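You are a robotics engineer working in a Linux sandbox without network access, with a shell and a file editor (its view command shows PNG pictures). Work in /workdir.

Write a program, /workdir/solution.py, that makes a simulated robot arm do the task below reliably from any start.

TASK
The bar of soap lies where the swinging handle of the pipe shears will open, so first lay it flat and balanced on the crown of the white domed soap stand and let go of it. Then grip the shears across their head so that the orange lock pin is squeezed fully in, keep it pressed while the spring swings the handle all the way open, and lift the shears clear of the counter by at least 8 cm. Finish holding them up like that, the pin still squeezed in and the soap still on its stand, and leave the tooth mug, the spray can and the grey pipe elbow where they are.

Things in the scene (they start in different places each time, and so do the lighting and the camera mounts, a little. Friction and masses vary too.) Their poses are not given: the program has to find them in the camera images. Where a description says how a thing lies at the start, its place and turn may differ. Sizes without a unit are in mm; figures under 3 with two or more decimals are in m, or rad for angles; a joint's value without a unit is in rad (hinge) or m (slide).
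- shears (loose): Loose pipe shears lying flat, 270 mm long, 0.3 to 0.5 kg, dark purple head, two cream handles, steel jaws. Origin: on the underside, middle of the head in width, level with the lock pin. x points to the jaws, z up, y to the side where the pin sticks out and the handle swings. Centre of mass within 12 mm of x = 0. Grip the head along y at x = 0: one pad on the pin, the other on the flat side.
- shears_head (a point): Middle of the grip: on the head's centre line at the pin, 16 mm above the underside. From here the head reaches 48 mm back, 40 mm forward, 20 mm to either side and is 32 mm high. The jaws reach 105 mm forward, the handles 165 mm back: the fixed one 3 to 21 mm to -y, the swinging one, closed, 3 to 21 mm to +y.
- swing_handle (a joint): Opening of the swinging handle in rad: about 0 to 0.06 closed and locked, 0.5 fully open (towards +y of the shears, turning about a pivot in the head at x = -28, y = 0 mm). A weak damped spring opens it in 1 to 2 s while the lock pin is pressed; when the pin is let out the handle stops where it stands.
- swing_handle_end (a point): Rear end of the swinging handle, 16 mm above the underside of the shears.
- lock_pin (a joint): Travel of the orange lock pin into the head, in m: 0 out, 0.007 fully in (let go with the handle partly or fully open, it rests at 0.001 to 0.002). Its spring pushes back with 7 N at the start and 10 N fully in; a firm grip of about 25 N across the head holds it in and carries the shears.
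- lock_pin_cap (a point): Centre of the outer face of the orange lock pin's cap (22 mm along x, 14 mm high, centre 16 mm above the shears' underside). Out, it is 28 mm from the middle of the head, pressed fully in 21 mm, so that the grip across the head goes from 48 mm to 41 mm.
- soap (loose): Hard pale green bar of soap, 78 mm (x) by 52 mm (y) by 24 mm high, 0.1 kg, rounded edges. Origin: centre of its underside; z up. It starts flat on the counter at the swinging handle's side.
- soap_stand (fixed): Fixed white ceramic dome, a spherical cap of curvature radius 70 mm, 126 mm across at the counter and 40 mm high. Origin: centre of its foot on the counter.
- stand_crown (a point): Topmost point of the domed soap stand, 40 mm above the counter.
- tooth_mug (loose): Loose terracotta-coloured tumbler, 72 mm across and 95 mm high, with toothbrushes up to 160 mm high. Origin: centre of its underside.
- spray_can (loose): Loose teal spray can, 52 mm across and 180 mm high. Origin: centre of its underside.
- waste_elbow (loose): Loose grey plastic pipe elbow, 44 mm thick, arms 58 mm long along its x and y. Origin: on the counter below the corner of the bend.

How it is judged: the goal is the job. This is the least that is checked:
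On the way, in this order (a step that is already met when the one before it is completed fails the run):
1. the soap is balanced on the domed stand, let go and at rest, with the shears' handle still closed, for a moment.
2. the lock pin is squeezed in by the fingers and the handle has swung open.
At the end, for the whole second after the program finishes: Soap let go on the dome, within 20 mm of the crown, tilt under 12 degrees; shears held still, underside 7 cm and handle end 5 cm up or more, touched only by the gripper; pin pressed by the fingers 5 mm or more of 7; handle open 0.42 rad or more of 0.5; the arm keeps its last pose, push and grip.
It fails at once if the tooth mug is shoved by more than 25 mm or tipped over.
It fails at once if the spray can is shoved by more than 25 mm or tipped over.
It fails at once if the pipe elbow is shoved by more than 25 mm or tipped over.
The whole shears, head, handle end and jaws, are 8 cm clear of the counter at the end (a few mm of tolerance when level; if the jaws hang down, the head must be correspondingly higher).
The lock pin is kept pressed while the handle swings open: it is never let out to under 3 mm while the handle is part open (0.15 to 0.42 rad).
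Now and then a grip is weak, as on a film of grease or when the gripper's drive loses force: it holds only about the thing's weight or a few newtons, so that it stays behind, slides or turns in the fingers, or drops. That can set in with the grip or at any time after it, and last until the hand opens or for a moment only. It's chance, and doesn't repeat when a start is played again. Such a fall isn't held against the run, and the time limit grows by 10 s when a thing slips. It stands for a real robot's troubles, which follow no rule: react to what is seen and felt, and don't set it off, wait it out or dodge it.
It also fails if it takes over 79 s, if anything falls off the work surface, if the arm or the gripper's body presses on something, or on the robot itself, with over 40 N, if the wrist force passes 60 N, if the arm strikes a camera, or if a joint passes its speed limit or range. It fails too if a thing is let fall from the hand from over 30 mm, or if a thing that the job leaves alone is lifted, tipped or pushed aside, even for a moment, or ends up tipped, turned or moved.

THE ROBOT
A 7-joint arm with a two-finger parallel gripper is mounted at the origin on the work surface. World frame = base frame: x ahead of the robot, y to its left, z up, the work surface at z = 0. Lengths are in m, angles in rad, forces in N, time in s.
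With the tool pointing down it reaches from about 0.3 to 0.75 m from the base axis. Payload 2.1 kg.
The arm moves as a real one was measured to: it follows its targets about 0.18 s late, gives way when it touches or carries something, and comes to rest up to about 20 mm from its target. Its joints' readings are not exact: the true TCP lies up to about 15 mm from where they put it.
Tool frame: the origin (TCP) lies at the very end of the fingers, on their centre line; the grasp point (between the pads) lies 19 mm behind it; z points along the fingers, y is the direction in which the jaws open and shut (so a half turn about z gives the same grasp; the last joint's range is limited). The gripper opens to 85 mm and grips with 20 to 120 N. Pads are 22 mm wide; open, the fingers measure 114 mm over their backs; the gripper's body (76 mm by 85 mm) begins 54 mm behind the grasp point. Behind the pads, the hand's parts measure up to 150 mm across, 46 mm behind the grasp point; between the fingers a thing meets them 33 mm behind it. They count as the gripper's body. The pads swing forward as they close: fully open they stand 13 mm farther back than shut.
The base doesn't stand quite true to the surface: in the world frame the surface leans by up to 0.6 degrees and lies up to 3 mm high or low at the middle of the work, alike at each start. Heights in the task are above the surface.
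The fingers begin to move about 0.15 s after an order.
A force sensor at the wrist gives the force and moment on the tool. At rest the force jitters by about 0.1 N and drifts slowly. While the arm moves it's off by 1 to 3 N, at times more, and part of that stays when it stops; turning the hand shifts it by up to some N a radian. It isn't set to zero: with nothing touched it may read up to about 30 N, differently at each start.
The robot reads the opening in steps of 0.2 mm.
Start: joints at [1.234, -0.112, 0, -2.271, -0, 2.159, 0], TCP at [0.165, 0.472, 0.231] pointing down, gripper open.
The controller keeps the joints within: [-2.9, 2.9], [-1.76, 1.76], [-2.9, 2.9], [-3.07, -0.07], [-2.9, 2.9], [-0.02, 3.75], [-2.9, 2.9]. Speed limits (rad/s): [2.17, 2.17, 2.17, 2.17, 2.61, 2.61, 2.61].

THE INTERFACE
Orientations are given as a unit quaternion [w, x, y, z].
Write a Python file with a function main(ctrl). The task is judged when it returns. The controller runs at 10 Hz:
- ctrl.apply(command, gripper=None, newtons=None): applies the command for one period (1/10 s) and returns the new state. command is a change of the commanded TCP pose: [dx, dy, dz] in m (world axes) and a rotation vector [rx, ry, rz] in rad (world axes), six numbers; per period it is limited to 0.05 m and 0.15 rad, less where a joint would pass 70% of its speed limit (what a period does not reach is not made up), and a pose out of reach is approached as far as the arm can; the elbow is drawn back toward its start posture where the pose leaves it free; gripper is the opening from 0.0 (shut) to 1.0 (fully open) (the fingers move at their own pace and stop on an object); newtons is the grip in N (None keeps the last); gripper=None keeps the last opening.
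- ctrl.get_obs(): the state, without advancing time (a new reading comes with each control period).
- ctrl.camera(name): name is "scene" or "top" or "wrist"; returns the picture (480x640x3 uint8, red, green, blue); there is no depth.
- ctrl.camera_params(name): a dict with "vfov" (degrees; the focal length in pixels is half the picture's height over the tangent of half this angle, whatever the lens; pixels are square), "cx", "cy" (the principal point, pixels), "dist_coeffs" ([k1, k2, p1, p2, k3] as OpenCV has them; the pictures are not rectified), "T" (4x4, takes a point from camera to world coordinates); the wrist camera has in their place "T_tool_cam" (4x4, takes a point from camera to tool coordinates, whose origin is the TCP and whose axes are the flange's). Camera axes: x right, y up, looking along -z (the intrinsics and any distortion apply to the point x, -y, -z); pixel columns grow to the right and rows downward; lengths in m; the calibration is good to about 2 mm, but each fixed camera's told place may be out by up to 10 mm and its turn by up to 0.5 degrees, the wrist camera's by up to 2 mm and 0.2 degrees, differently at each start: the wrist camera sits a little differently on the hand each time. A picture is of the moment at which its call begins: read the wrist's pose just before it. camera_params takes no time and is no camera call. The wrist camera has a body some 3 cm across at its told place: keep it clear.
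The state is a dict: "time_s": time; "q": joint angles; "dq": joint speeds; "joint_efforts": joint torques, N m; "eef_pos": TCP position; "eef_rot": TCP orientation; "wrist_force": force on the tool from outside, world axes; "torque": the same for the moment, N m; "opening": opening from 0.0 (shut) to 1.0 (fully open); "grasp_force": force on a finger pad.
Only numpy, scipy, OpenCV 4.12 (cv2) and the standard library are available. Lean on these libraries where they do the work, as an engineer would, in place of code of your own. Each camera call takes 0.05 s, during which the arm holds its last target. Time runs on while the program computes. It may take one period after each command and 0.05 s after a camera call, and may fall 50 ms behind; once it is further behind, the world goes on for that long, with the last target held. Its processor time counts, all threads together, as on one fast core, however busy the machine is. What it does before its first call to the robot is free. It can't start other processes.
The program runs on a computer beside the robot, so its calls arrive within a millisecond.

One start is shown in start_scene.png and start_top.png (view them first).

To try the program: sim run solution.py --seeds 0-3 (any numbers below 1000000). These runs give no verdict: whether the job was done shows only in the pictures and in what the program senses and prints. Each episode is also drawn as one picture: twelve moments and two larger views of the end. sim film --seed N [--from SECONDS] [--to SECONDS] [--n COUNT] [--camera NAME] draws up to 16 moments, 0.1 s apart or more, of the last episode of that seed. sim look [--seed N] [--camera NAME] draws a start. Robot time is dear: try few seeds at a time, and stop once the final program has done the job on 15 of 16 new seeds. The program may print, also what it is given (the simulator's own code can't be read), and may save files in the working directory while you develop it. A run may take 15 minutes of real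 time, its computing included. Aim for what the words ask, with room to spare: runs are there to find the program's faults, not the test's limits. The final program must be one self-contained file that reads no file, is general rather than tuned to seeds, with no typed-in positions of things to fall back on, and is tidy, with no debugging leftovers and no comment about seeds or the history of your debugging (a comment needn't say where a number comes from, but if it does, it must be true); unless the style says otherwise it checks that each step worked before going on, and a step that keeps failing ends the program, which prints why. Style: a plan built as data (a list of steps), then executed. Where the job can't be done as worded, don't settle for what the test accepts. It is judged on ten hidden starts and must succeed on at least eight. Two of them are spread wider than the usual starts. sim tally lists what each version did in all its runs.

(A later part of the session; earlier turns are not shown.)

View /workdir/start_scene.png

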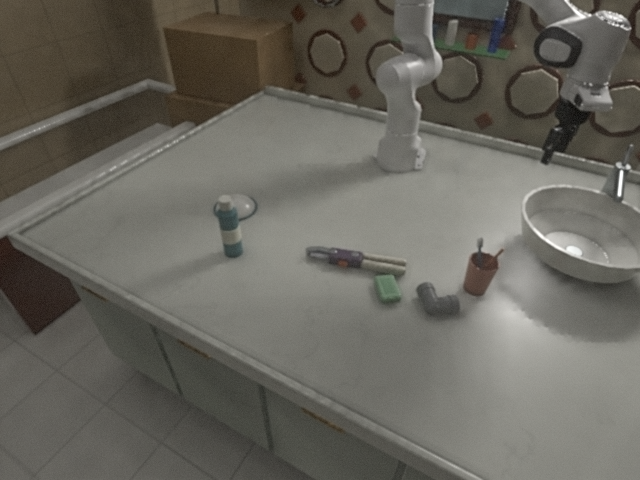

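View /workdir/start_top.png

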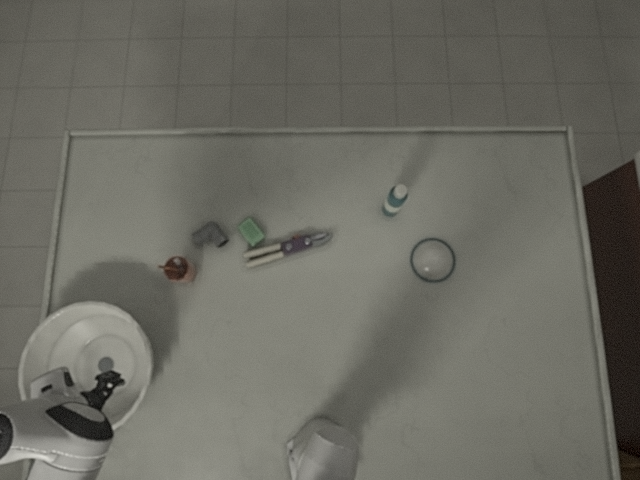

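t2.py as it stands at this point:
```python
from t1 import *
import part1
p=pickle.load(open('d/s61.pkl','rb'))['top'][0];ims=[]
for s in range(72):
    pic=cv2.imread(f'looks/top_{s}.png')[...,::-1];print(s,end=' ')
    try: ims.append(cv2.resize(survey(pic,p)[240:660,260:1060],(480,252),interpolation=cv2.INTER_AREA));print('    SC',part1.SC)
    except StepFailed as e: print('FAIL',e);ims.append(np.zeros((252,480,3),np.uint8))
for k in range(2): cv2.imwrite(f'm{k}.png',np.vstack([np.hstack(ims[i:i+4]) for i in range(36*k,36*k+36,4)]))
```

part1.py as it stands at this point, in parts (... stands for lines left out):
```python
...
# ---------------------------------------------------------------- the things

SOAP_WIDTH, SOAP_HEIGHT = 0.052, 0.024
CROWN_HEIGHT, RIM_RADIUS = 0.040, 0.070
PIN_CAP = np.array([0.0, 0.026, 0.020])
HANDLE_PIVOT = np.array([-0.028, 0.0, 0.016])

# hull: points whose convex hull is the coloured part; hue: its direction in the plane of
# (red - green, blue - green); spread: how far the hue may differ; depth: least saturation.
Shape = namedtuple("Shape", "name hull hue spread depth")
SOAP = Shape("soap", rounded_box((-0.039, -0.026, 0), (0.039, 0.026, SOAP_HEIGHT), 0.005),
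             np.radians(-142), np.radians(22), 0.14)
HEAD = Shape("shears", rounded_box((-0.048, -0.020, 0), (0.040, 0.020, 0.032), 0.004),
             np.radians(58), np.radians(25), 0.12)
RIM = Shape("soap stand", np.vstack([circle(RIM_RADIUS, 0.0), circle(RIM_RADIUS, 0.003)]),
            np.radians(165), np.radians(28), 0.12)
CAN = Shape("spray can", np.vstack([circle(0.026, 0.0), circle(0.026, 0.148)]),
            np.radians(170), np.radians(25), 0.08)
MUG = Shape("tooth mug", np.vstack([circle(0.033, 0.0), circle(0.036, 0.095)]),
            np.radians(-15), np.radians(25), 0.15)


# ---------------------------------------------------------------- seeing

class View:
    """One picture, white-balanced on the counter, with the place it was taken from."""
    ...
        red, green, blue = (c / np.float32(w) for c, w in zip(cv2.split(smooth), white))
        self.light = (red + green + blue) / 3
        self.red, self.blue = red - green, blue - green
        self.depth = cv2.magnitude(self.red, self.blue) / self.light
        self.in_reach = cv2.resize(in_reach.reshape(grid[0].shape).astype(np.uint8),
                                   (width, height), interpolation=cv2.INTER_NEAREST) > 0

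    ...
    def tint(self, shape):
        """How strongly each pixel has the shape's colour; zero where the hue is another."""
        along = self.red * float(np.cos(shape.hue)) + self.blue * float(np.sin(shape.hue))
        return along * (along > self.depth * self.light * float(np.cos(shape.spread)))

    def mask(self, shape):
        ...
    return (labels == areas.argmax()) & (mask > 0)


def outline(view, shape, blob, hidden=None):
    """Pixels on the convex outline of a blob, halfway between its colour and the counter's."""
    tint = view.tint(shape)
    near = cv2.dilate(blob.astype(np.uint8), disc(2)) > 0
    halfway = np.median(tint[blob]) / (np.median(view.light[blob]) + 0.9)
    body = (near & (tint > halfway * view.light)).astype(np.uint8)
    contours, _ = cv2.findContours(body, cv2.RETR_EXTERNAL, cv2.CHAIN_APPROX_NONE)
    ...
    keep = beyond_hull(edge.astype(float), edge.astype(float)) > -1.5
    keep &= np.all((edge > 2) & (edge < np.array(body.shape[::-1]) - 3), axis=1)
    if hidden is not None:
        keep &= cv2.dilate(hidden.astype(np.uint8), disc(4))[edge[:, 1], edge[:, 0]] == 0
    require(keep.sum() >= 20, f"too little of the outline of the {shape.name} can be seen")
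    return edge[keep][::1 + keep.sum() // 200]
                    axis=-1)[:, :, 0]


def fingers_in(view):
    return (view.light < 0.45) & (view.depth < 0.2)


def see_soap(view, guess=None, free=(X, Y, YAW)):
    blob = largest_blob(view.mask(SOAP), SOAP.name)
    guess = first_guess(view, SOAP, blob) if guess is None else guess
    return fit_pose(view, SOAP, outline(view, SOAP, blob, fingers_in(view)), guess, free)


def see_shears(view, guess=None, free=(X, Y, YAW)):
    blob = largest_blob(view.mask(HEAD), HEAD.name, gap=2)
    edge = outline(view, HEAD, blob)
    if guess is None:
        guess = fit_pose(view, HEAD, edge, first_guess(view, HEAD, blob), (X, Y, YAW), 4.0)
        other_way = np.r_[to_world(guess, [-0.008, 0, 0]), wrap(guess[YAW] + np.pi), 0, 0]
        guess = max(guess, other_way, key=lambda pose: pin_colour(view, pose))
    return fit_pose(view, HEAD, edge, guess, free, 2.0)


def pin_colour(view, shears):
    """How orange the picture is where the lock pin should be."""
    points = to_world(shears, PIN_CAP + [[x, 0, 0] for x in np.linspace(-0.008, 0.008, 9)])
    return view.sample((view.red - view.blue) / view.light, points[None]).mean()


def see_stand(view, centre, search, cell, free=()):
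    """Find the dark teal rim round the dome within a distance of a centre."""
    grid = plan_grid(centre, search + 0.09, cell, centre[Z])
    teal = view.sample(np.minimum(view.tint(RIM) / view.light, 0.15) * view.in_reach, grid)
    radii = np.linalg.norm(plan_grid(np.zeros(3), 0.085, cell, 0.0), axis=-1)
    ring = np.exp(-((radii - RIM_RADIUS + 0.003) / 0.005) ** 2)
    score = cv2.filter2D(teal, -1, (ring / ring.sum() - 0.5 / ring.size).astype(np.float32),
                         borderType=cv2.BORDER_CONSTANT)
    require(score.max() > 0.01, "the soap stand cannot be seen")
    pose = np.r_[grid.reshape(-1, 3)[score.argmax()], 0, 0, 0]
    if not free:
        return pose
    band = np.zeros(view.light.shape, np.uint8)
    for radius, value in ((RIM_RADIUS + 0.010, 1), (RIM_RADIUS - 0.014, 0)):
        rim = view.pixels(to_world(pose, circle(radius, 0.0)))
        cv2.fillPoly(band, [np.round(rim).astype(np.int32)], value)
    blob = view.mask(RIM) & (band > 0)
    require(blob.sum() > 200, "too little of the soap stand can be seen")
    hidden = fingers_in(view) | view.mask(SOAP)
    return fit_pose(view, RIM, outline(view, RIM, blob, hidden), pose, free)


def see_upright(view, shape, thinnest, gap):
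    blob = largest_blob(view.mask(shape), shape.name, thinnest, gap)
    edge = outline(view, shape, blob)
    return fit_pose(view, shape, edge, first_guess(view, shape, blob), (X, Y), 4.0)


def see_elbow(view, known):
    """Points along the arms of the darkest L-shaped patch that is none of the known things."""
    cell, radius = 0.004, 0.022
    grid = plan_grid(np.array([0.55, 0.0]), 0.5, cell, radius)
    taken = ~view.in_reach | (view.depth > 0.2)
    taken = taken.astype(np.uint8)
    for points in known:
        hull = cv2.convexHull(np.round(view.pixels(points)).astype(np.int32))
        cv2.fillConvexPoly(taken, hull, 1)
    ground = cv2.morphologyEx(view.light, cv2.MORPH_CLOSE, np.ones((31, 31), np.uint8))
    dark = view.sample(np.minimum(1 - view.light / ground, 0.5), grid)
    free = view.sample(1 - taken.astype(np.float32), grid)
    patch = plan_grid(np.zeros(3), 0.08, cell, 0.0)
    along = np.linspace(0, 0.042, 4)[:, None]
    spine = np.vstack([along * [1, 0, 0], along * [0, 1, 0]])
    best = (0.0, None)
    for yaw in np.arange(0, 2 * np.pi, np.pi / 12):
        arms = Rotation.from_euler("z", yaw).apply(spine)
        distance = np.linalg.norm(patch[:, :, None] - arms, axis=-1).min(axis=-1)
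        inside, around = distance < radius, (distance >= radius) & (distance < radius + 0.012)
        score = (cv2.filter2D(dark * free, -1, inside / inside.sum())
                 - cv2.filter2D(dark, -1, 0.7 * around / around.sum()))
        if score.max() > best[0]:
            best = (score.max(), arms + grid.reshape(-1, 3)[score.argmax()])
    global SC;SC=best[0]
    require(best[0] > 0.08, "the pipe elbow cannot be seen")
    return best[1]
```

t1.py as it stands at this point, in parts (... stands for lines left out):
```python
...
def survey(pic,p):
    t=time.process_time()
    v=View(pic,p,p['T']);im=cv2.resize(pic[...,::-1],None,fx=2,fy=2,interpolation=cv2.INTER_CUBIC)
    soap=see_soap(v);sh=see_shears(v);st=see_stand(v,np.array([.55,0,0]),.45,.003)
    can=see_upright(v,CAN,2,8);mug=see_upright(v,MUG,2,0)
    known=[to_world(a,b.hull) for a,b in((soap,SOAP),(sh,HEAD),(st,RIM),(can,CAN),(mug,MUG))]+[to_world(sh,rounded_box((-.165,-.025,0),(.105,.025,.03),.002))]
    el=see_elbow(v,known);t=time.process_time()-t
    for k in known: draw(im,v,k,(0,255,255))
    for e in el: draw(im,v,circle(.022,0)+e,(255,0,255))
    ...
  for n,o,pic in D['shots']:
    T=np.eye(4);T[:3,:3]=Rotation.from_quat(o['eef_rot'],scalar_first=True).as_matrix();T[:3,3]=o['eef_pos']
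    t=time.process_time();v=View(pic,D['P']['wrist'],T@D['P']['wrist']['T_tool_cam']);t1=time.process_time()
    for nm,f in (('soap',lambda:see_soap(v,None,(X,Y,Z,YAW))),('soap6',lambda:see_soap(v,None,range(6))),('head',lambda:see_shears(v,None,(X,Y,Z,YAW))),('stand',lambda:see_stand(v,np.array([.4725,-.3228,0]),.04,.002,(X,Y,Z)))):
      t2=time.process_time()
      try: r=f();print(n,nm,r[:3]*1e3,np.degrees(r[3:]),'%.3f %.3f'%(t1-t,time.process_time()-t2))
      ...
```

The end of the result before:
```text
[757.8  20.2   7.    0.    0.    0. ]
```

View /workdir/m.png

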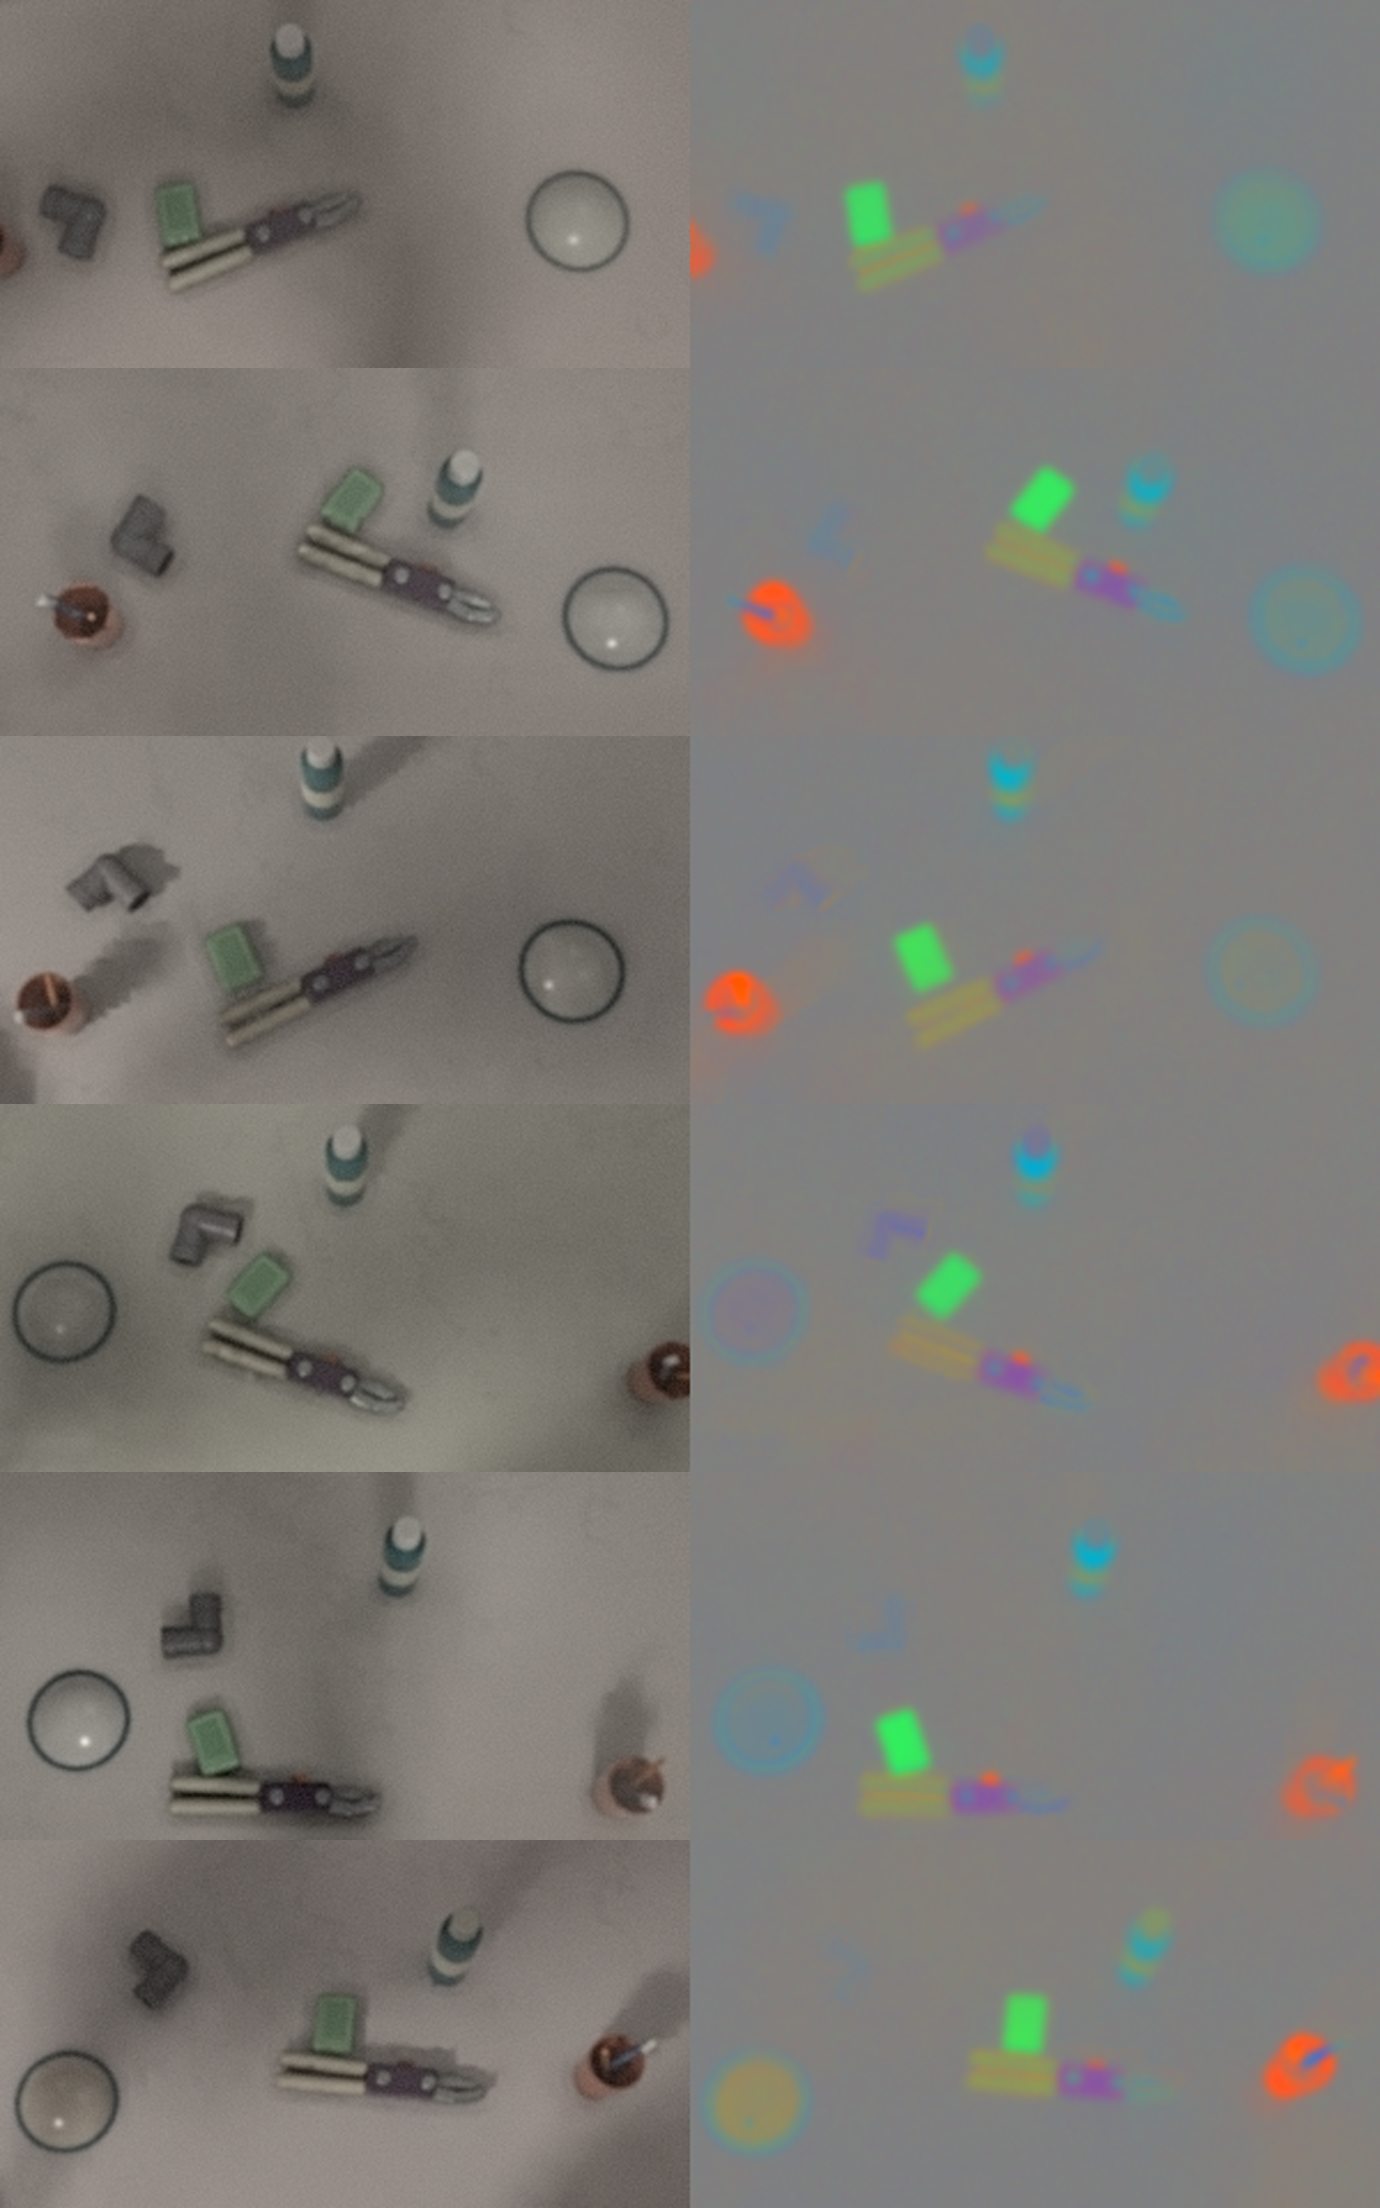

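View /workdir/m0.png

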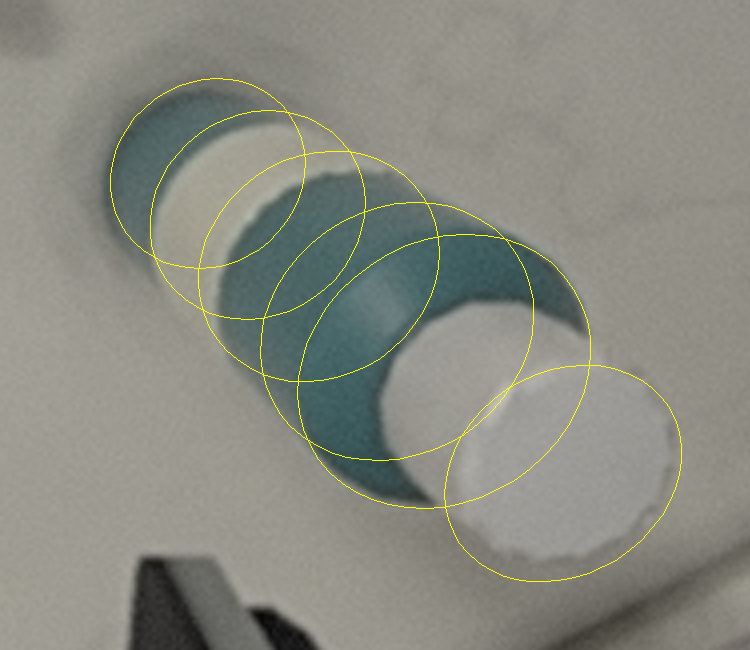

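```bash
cd /workdir; python3 - <<'E'
s=open('part1.py').read()
a=s.index("# hull: points whose");b=s.index("# ---------------------------------------------------------------- seeing")
s=s[:a]+'''# hull: points whose convex hull is the coloured part; hue: its direction in the plane of
# (red - green, blue - green); spread: how far the hue may differ from that.
Shape = namedtuple("Shape", "name hull hue spread")
SOAP = Shape("soap", rounded_box((-0.039, -0.026, 0), (0.039, 0.026, SOAP_HEIGHT), 0.005),
             np.radians(-142), np.radians(25))
HEAD = Shape("shears", rounded_box((-0.048, -0.020, 0), (0.040, 0.020, 0.032), 0.005),
             np.radians(58), np.radians(30))
RIM = Shape("soap stand", np.vstack([circle(RIM_RADIUS, 0.0), circle(RIM_RADIUS, 0.003)]),
            np.radians(165), np.radians(30))
CAN = Shape("spray can", np.vstack([circle(0.026, 0.0), circle(0.026, 0.140)]),
            np.radians(170), np.radians(25))
CAN_SHOULDER = CAN._replace(hull=np.vstack([circle(0.026, 0.090), circle(0.026, 0.140)]))
MUG = Shape("tooth mug", np.vstack([circle(0.033, 0.0), circle(0.036, 0.095)]),
            np.radians(-15), np.radians(28))


'''+s[b:]
s=s.replace("RIM_RADIUS = 0.040, 0.070","RIM_RADIUS = 0.040, 0.0685")
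s=s.replace("        self.depth = cv2.magnitude(self.red, self.blue) / self.light\n","        self.chroma = cv2.magnitude(self.red, self.blue)\n")
a=s.index("        return along * (along >");b=s.index("def outline")
s=s[:a]+'''        return along * (along > self.chroma * float(np.cos(shape.spread))) * self.in_reach

    def region(self, points, margin=0):
        """Mask of the pixels covered by the convex hull of some world points."""
        mask = np.zeros(self.light.shape, np.uint8)
        cv2.fillConvexPoly(mask, cv2.convexHull(np.round(self.pixels(points)).astype(np.int32)), 1)
        return grown(mask, margin)

    def fingers(self):
        return (self.light < 0.45) & (self.chroma < 0.03)


def grown(mask, margin):
    return cv2.dilate(mask.astype(np.uint8), np.ones((2 * margin + 1,) * 2, np.uint8)) > 0


def find_blob(view, shape, within=True, gap=0):
    """The patch that has most of the shape's colour, bridging gaps of some pixels."""
    tint = view.tint(shape) * within
    blurred = cv2.blur(tint, (7, 7))
    require(blurred.max() > 0.02, f"the {shape.name} cannot be seen")
    mask = tint > 0.4 * blurred.max()
    _, labels = cv2.connectedComponents(grown(mask, gap).astype(np.uint8))
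    return mask & (labels == np.bincount(labels[mask], tint[mask]).argmax())


'''+s[b:]
s=s.replace("near = cv2.dilate(blob.astype(np.uint8), disc(2)) > 0\n","near = grown(blob, 4)\n")
s=s.replace("cv2.dilate(hidden.astype(np.uint8), disc(4))[edge[:, 1], edge[:, 0]] == 0","~grown(hidden, 4)[edge[:, 1], edge[:, 0]]")
a=s.index("def fingers_in")
s=s[:a]+'''def see_soap(view, guess=None, free=(X, Y, YAW)):
    blob = find_blob(view, SOAP)
    guess = first_guess(view, SOAP, blob) if guess is None else guess
    return fit_pose(view, SOAP, outline(view, SOAP, blob, view.fingers()), guess, free)


def see_shears(view, guess=None, free=(X, Y, YAW)):
    blob = find_blob(view, HEAD, gap=1)
    edge = outline(view, HEAD, blob)
    if guess is None:
        guess = fit_pose(view, HEAD, edge, first_guess(view, HEAD, blob), (X, Y, YAW), 8.0)
        other_way = np.r_[to_world(guess, [-0.008, 0, 0]), wrap(guess[YAW] + np.pi), 0, 0]
        guess = max(guess, other_way, key=lambda pose: pin_colour(view, pose))
    return fit_pose(view, HEAD, edge, guess, free, 2.5)


def pin_colour(view, shears):
    """How orange the picture is where the lock pin should be."""
    points = to_world(shears, PIN_CAP + [[x, 0, 0] for x in np.linspace(-0.012, 0.012, 9)])
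    return view.sample((view.red - view.blue) / view.light, points[None]).mean()


def darkness(light, width):
    """How much darker than their surroundings patches narrower than some cells are."""
    return 1 - light / cv2.morphologyEx(light, cv2.MORPH_CLOSE, np.ones((width, width), np.uint8))


def spot_stand(view, centre, search):
    """Rough pose of the stand, from the thin dark rim round it, near a centre."""
    cell = 0.003
    grid = plan_grid(centre, search + 0.09, cell, centre[Z])
    line = np.minimum(darkness(view.sample(view.light, grid), 7), 0.15)
    radii = np.linalg.norm(plan_grid(np.zeros(3), 0.084, cell, 0.0), axis=-1)
    ring = np.exp(-((radii - RIM_RADIUS + 0.003) / 0.003) ** 2)
    score = cv2.filter2D(line, -1, ring / ring.sum() - 1 / ring.size,
                         borderType=cv2.BORDER_CONSTANT)
    global SC;SC=score.max()
    require(score.max() > 0.02, "the soap stand cannot be seen")
    return np.r_[grid.reshape(-1, 3)[score.argmax()], 0, 0, 0]


def see_stand(view, guess):
    guess = spot_stand(view, guess, 0.03)
    band = (view.region(to_world(guess, circle(RIM_RADIUS + 0.010, 0.0)))
            & ~view.region(to_world(guess, circle(RIM_RADIUS - 0.014, 0.0))))
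    hidden = view.fingers() | (view.tint(SOAP) > 0.04)
    blob = find_blob(view, RIM, band & ~hidden, gap=80)
    return fit_pose(view, RIM, outline(view, RIM, blob, hidden), guess, (X, Y, Z))


def spot_upright(view, shape):
    blob = find_blob(view, shape, gap=1 if shape is MUG else 0)
    return fit_pose(view, shape, outline(view, shape, blob), first_guess(view, shape, blob),
                    (X, Y), 8.0)


def see_upright(view, shape, guess):
    blob = find_blob(view, shape, view.region(to_world(guess, shape.hull), 12), gap=40)
    return fit_pose(view, shape, outline(view, shape, blob, view.fingers()), guess, (X, Y), 2.0)


def spot_elbow(view, centre, known):
    """Points along the arms of the darkest blue-grey L that is none of the known things."""
    cell, radius = 0.004, 0.022
    grid = plan_grid(centre, 0.36, cell, radius)
    vacant = view.in_reach.copy()
    for points in known:
        vacant &= ~view.region(points, 1)
    vacant = view.sample(vacant.astype(np.float32), grid)
    light = view.sample(view.light, grid)
    bluish = view.sample(view.blue - view.red, grid) / light
    grey = np.minimum(darkness(light, 23), 0.3) + 5 * np.clip(bluish, -0.03, 0.05)
    patch = plan_grid(np.zeros(3), 0.08, cell, 0.0)
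    along = np.linspace(0, 0.042, 4)[:, None]
    spine = np.vstack([along * [1, 0, 0], along * [0, 1, 0]])
    best_score, best_arms = 0.0, np.empty((0, 3))
    for yaw in np.arange(0, 2 * np.pi, np.pi / 12):
        arms = Rotation.from_euler("z", yaw).apply(spine)
        distance = np.linalg.norm(patch[:, :, None] - arms, axis=-1).min(axis=-1)
        inside, around = distance < radius, (distance >= radius) & (distance < radius + 0.012)
        score = cv2.filter2D(grey * vacant, -1, inside / inside.sum() - around / around.sum())
        if score.max() > best_score:
            best_score, best_arms = score.max(), arms + grid.reshape(-1, 3)[score.argmax()]
    global SE;SE=best_score
    return best_arms
'''
open('part1.py','w').write(s)
s=open('t1.py').read()
s=s.replace("st=see_stand(v,np.array([.55,0,0]),.45,.003)","st=spot_stand(v,np.array([.55,0,0]),.45)").replace("see_upright(v,CAN,2,8)","spot_upright(v,CAN_SHOULDER)").replace("see_upright(v,MUG,2,0)","spot_upright(v,MUG)").replace("see_elbow(v,known)","spot_elbow(v,soap,known)").replace("see_stand(v,np.array([.4725,-.3228,0]),.04,.002,(X,Y,Z))","see_stand(v,np.array([.4725,-.3228,0.007]))),('can',lambda:see_upright(v,CAN,np.array([.76,.02,.007,0,0,0]))")
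s+='''
  p=D['P']['top'];survey(D['top'],p);v=View(D['top'],p,p['T']);print(see_soap(v)*1e3,spot_upright(v,CAN_SHOULDER)*1e3)
'''
open('t1.py','w').write(s)
E
sed -i "s/part1.SC)/part1.SC,part1.SE)/" t2.py
python3 t1.py | grep -v "^ "; python3 t2.py > t2.txt; grep FAIL t2.txt; grep SC t2.txt | sort -k2 -n | head -3; grep SC t2.txt | sort -k3 -n | head -8;  grep -o "pin [-0-9. ]*" t2.txt | sort | head -4
```

View /workdir/m0.png

View /workdir/m1.png

```text
5 0.34s soap [682.1 -71.2] sh [ 566.4 -158.2] -112 pin 0.14 -0.01 can/soap [-26.8  94.6] can/sh [-222.1   79.6] mug/soap [ 122.1 -317. ] elb/sh [-317.4  -40. ]
7 0.38s soap [710.9  86.3] sh [610.4 -13. ] -100 pin 0.11 -0.01 can/soap [-17.8 -92.1] can/sh [-21.9  85.2] mug/soap [-269.  -550.2] elb/sh [-197.2   82.8]
19 0.40s soap [721.8  23.2] sh [608.4 -59.6] -108 pin 0.13 0.00 can/soap [   0.7 -135.2] can/sh [20.8 87.7] mug/soap [ -50.3 -484.1] elb/sh [-276.4  -77.7]
25 0.42s soap [ 641.6 -143.3] sh [ 516.2 -214.3] -121 pin 0.13 -0.01 can/soap [  4.7 110.7] can/sh [-234.9   56.9] mug/soap [  53.5 -177.5] elb/sh [-405.4  -20.8]
53 0.40s soap [620.3 125.6] sh [562.5  -6.7] -80 pin 0.11 -0.00 can/soap [  29.6 -234.3] can/sh [110.3 134.4] mug/soap [-159.4 -411.8] elb/sh [-202.6  138.5]
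61 0.42s soap [639.2 -71. ] sh [ 526.7 -155. ] -107 pin 0.12 -0.01 can/soap [ 18.8 -85.5] can/sh [-38.2 128.7] mug/soap [-78.4 498.8] elb/sh [-387.6  -39.5]
65 0.39s soap [670.1 -73.4] sh [ 573.8 -156.8] -103 pin 0.12 -0.02 can/soap [ 34.2 103. ] can/sh [-190.5  139.3] mug/soap [  47.7 -375.7] elb/sh [-371.4  -57.1]
70 0.43s soap [545.7 101.7] sh [528.9 -27.2] -62 pin 0.15 -0.01 can/soap [ 136.6 -295.8] can/sh [219.5  95.4] mug/soap [-16.6 105. ] elb/sh [-56.8 226.4]
soap25 soap [684.3 -93.3   9.4] [-27.8   0.    0. ] 0.008 0.010
soap25 soap6 [684.1 -94.    9.2] [-27.9  -0.7  -2.3] 0.008 0.012
soap25 head [ 553.4 -124.1    0.3] [-128.1    0.     0. ] 0.008 0.014
soap25 stand [ 479.5 -330.9   16.9] [0. 0. 0.] 0.008 0.012
soap25 can [757.2  20.1   7. ] [0. 0. 0.] 0.008 0.008
soap13 soap [685.7 -91.2   7.3] [-27.7   0.    0. ] 0.004 0.011
soap13 soap6 [685.7 -92.    6.7] [-27.7  -1.8  -2.3] 0.004 0.013
soap13 head [ 552.8 -123.     0.7] [-127.7    0.     0. ] 0.004 0.015
soap6 soap [686.1 -89.6   8. ] [-27.6   0.    0. ] 0.003 0.012
soap6 soap6 [686.4 -90.1   7.4] [-27.6  -1.9  -0.9] 0.003 0.013
soap6 head [ 552.  -122.7    4.1] [-127.7    0.     0. ] 0.003 0.018
soap6 can [760.5  22.7   7. ] [0. 0. 0.] 0.003 0.008
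dome15 head [ 557.5 -108.5   -0.5] [-127.1    0.     0. ] 0.004 0.017
dome15 stand [ 474.8 -330.6   10.9] [0. 0. 0.] 0.004 0.012
dome7 stand [ 476.1 -328.9   10.3] [0. 0. 0.] 0.004 0.013
head15 soap [682.3 -89.7   7.7] [-27.6   0.    0. ] 0.004 0.011
head15 soap6 [682.6 -89.9   7.3] [-27.6  -2.1  -0.2] 0.004 0.012
head15 head [ 551.1 -120.5    1.1] [-127.7    0.     0. ] 0.004 0.015
head15 stand [ 473.8 -336.     4.3] [0. 0. 0.] 0.004 0.013
head7 soap [683.  -88.1   7.9] [-27.4   0.    0. ] 0.005 0.012
head7 soap6 [683.1 -88.2   7.6] [-27.4  -0.8  -0.3] 0.005 0.013
head7 head [ 550.6 -119.5    2.5] [-127.6    0.     0. ] 0.005 0.017
0.31s soap [678.9 -81.6] sh [ 551.6 -109. ] -129 pin 0.15 -0.02 can/soap [ 19.8 133.5] can/sh [-235.6   76.9] mug/soap [-350.   323.1] elb/sh [-333.6 -113.1]
[ 678.9  -81.6    0.  -483.7    0.     0. ] [  758.5    27.4     0.  -1538.5     0.      0. ]
2 FAIL what is seen does not fit the spray can (16.8 pixels off)
4 FAIL what is seen does not fit the shears (5.5 pixels off)
15 FAIL what is seen does not fit the shears (23.1 pixels off)
56 FAIL what is seen does not fit the spray can (13.8 pixels off)
71 FAIL what is seen does not fit the spray can (8.6 pixels off)
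    SC 0.09361273 0.3141884
    SC 0.098749556 0.18479958
    SC 0.09954864 0.22599988
    SC 0.115895346 0.12285565
    SC 0.113477305 0.14439301
    SC 0.10794843 0.15614568
    SC 0.102452815 0.16233127
    SC 0.11320263 0.16963506
    SC 0.101344615 0.17001784
    SC 0.10752124 0.17381054
    SC 0.11481327 0.17434476
pin 0.05 -0.01 
pin 0.07 -0.01 
pin 0.07 -0.01 
pin 0.08 -0.01
```

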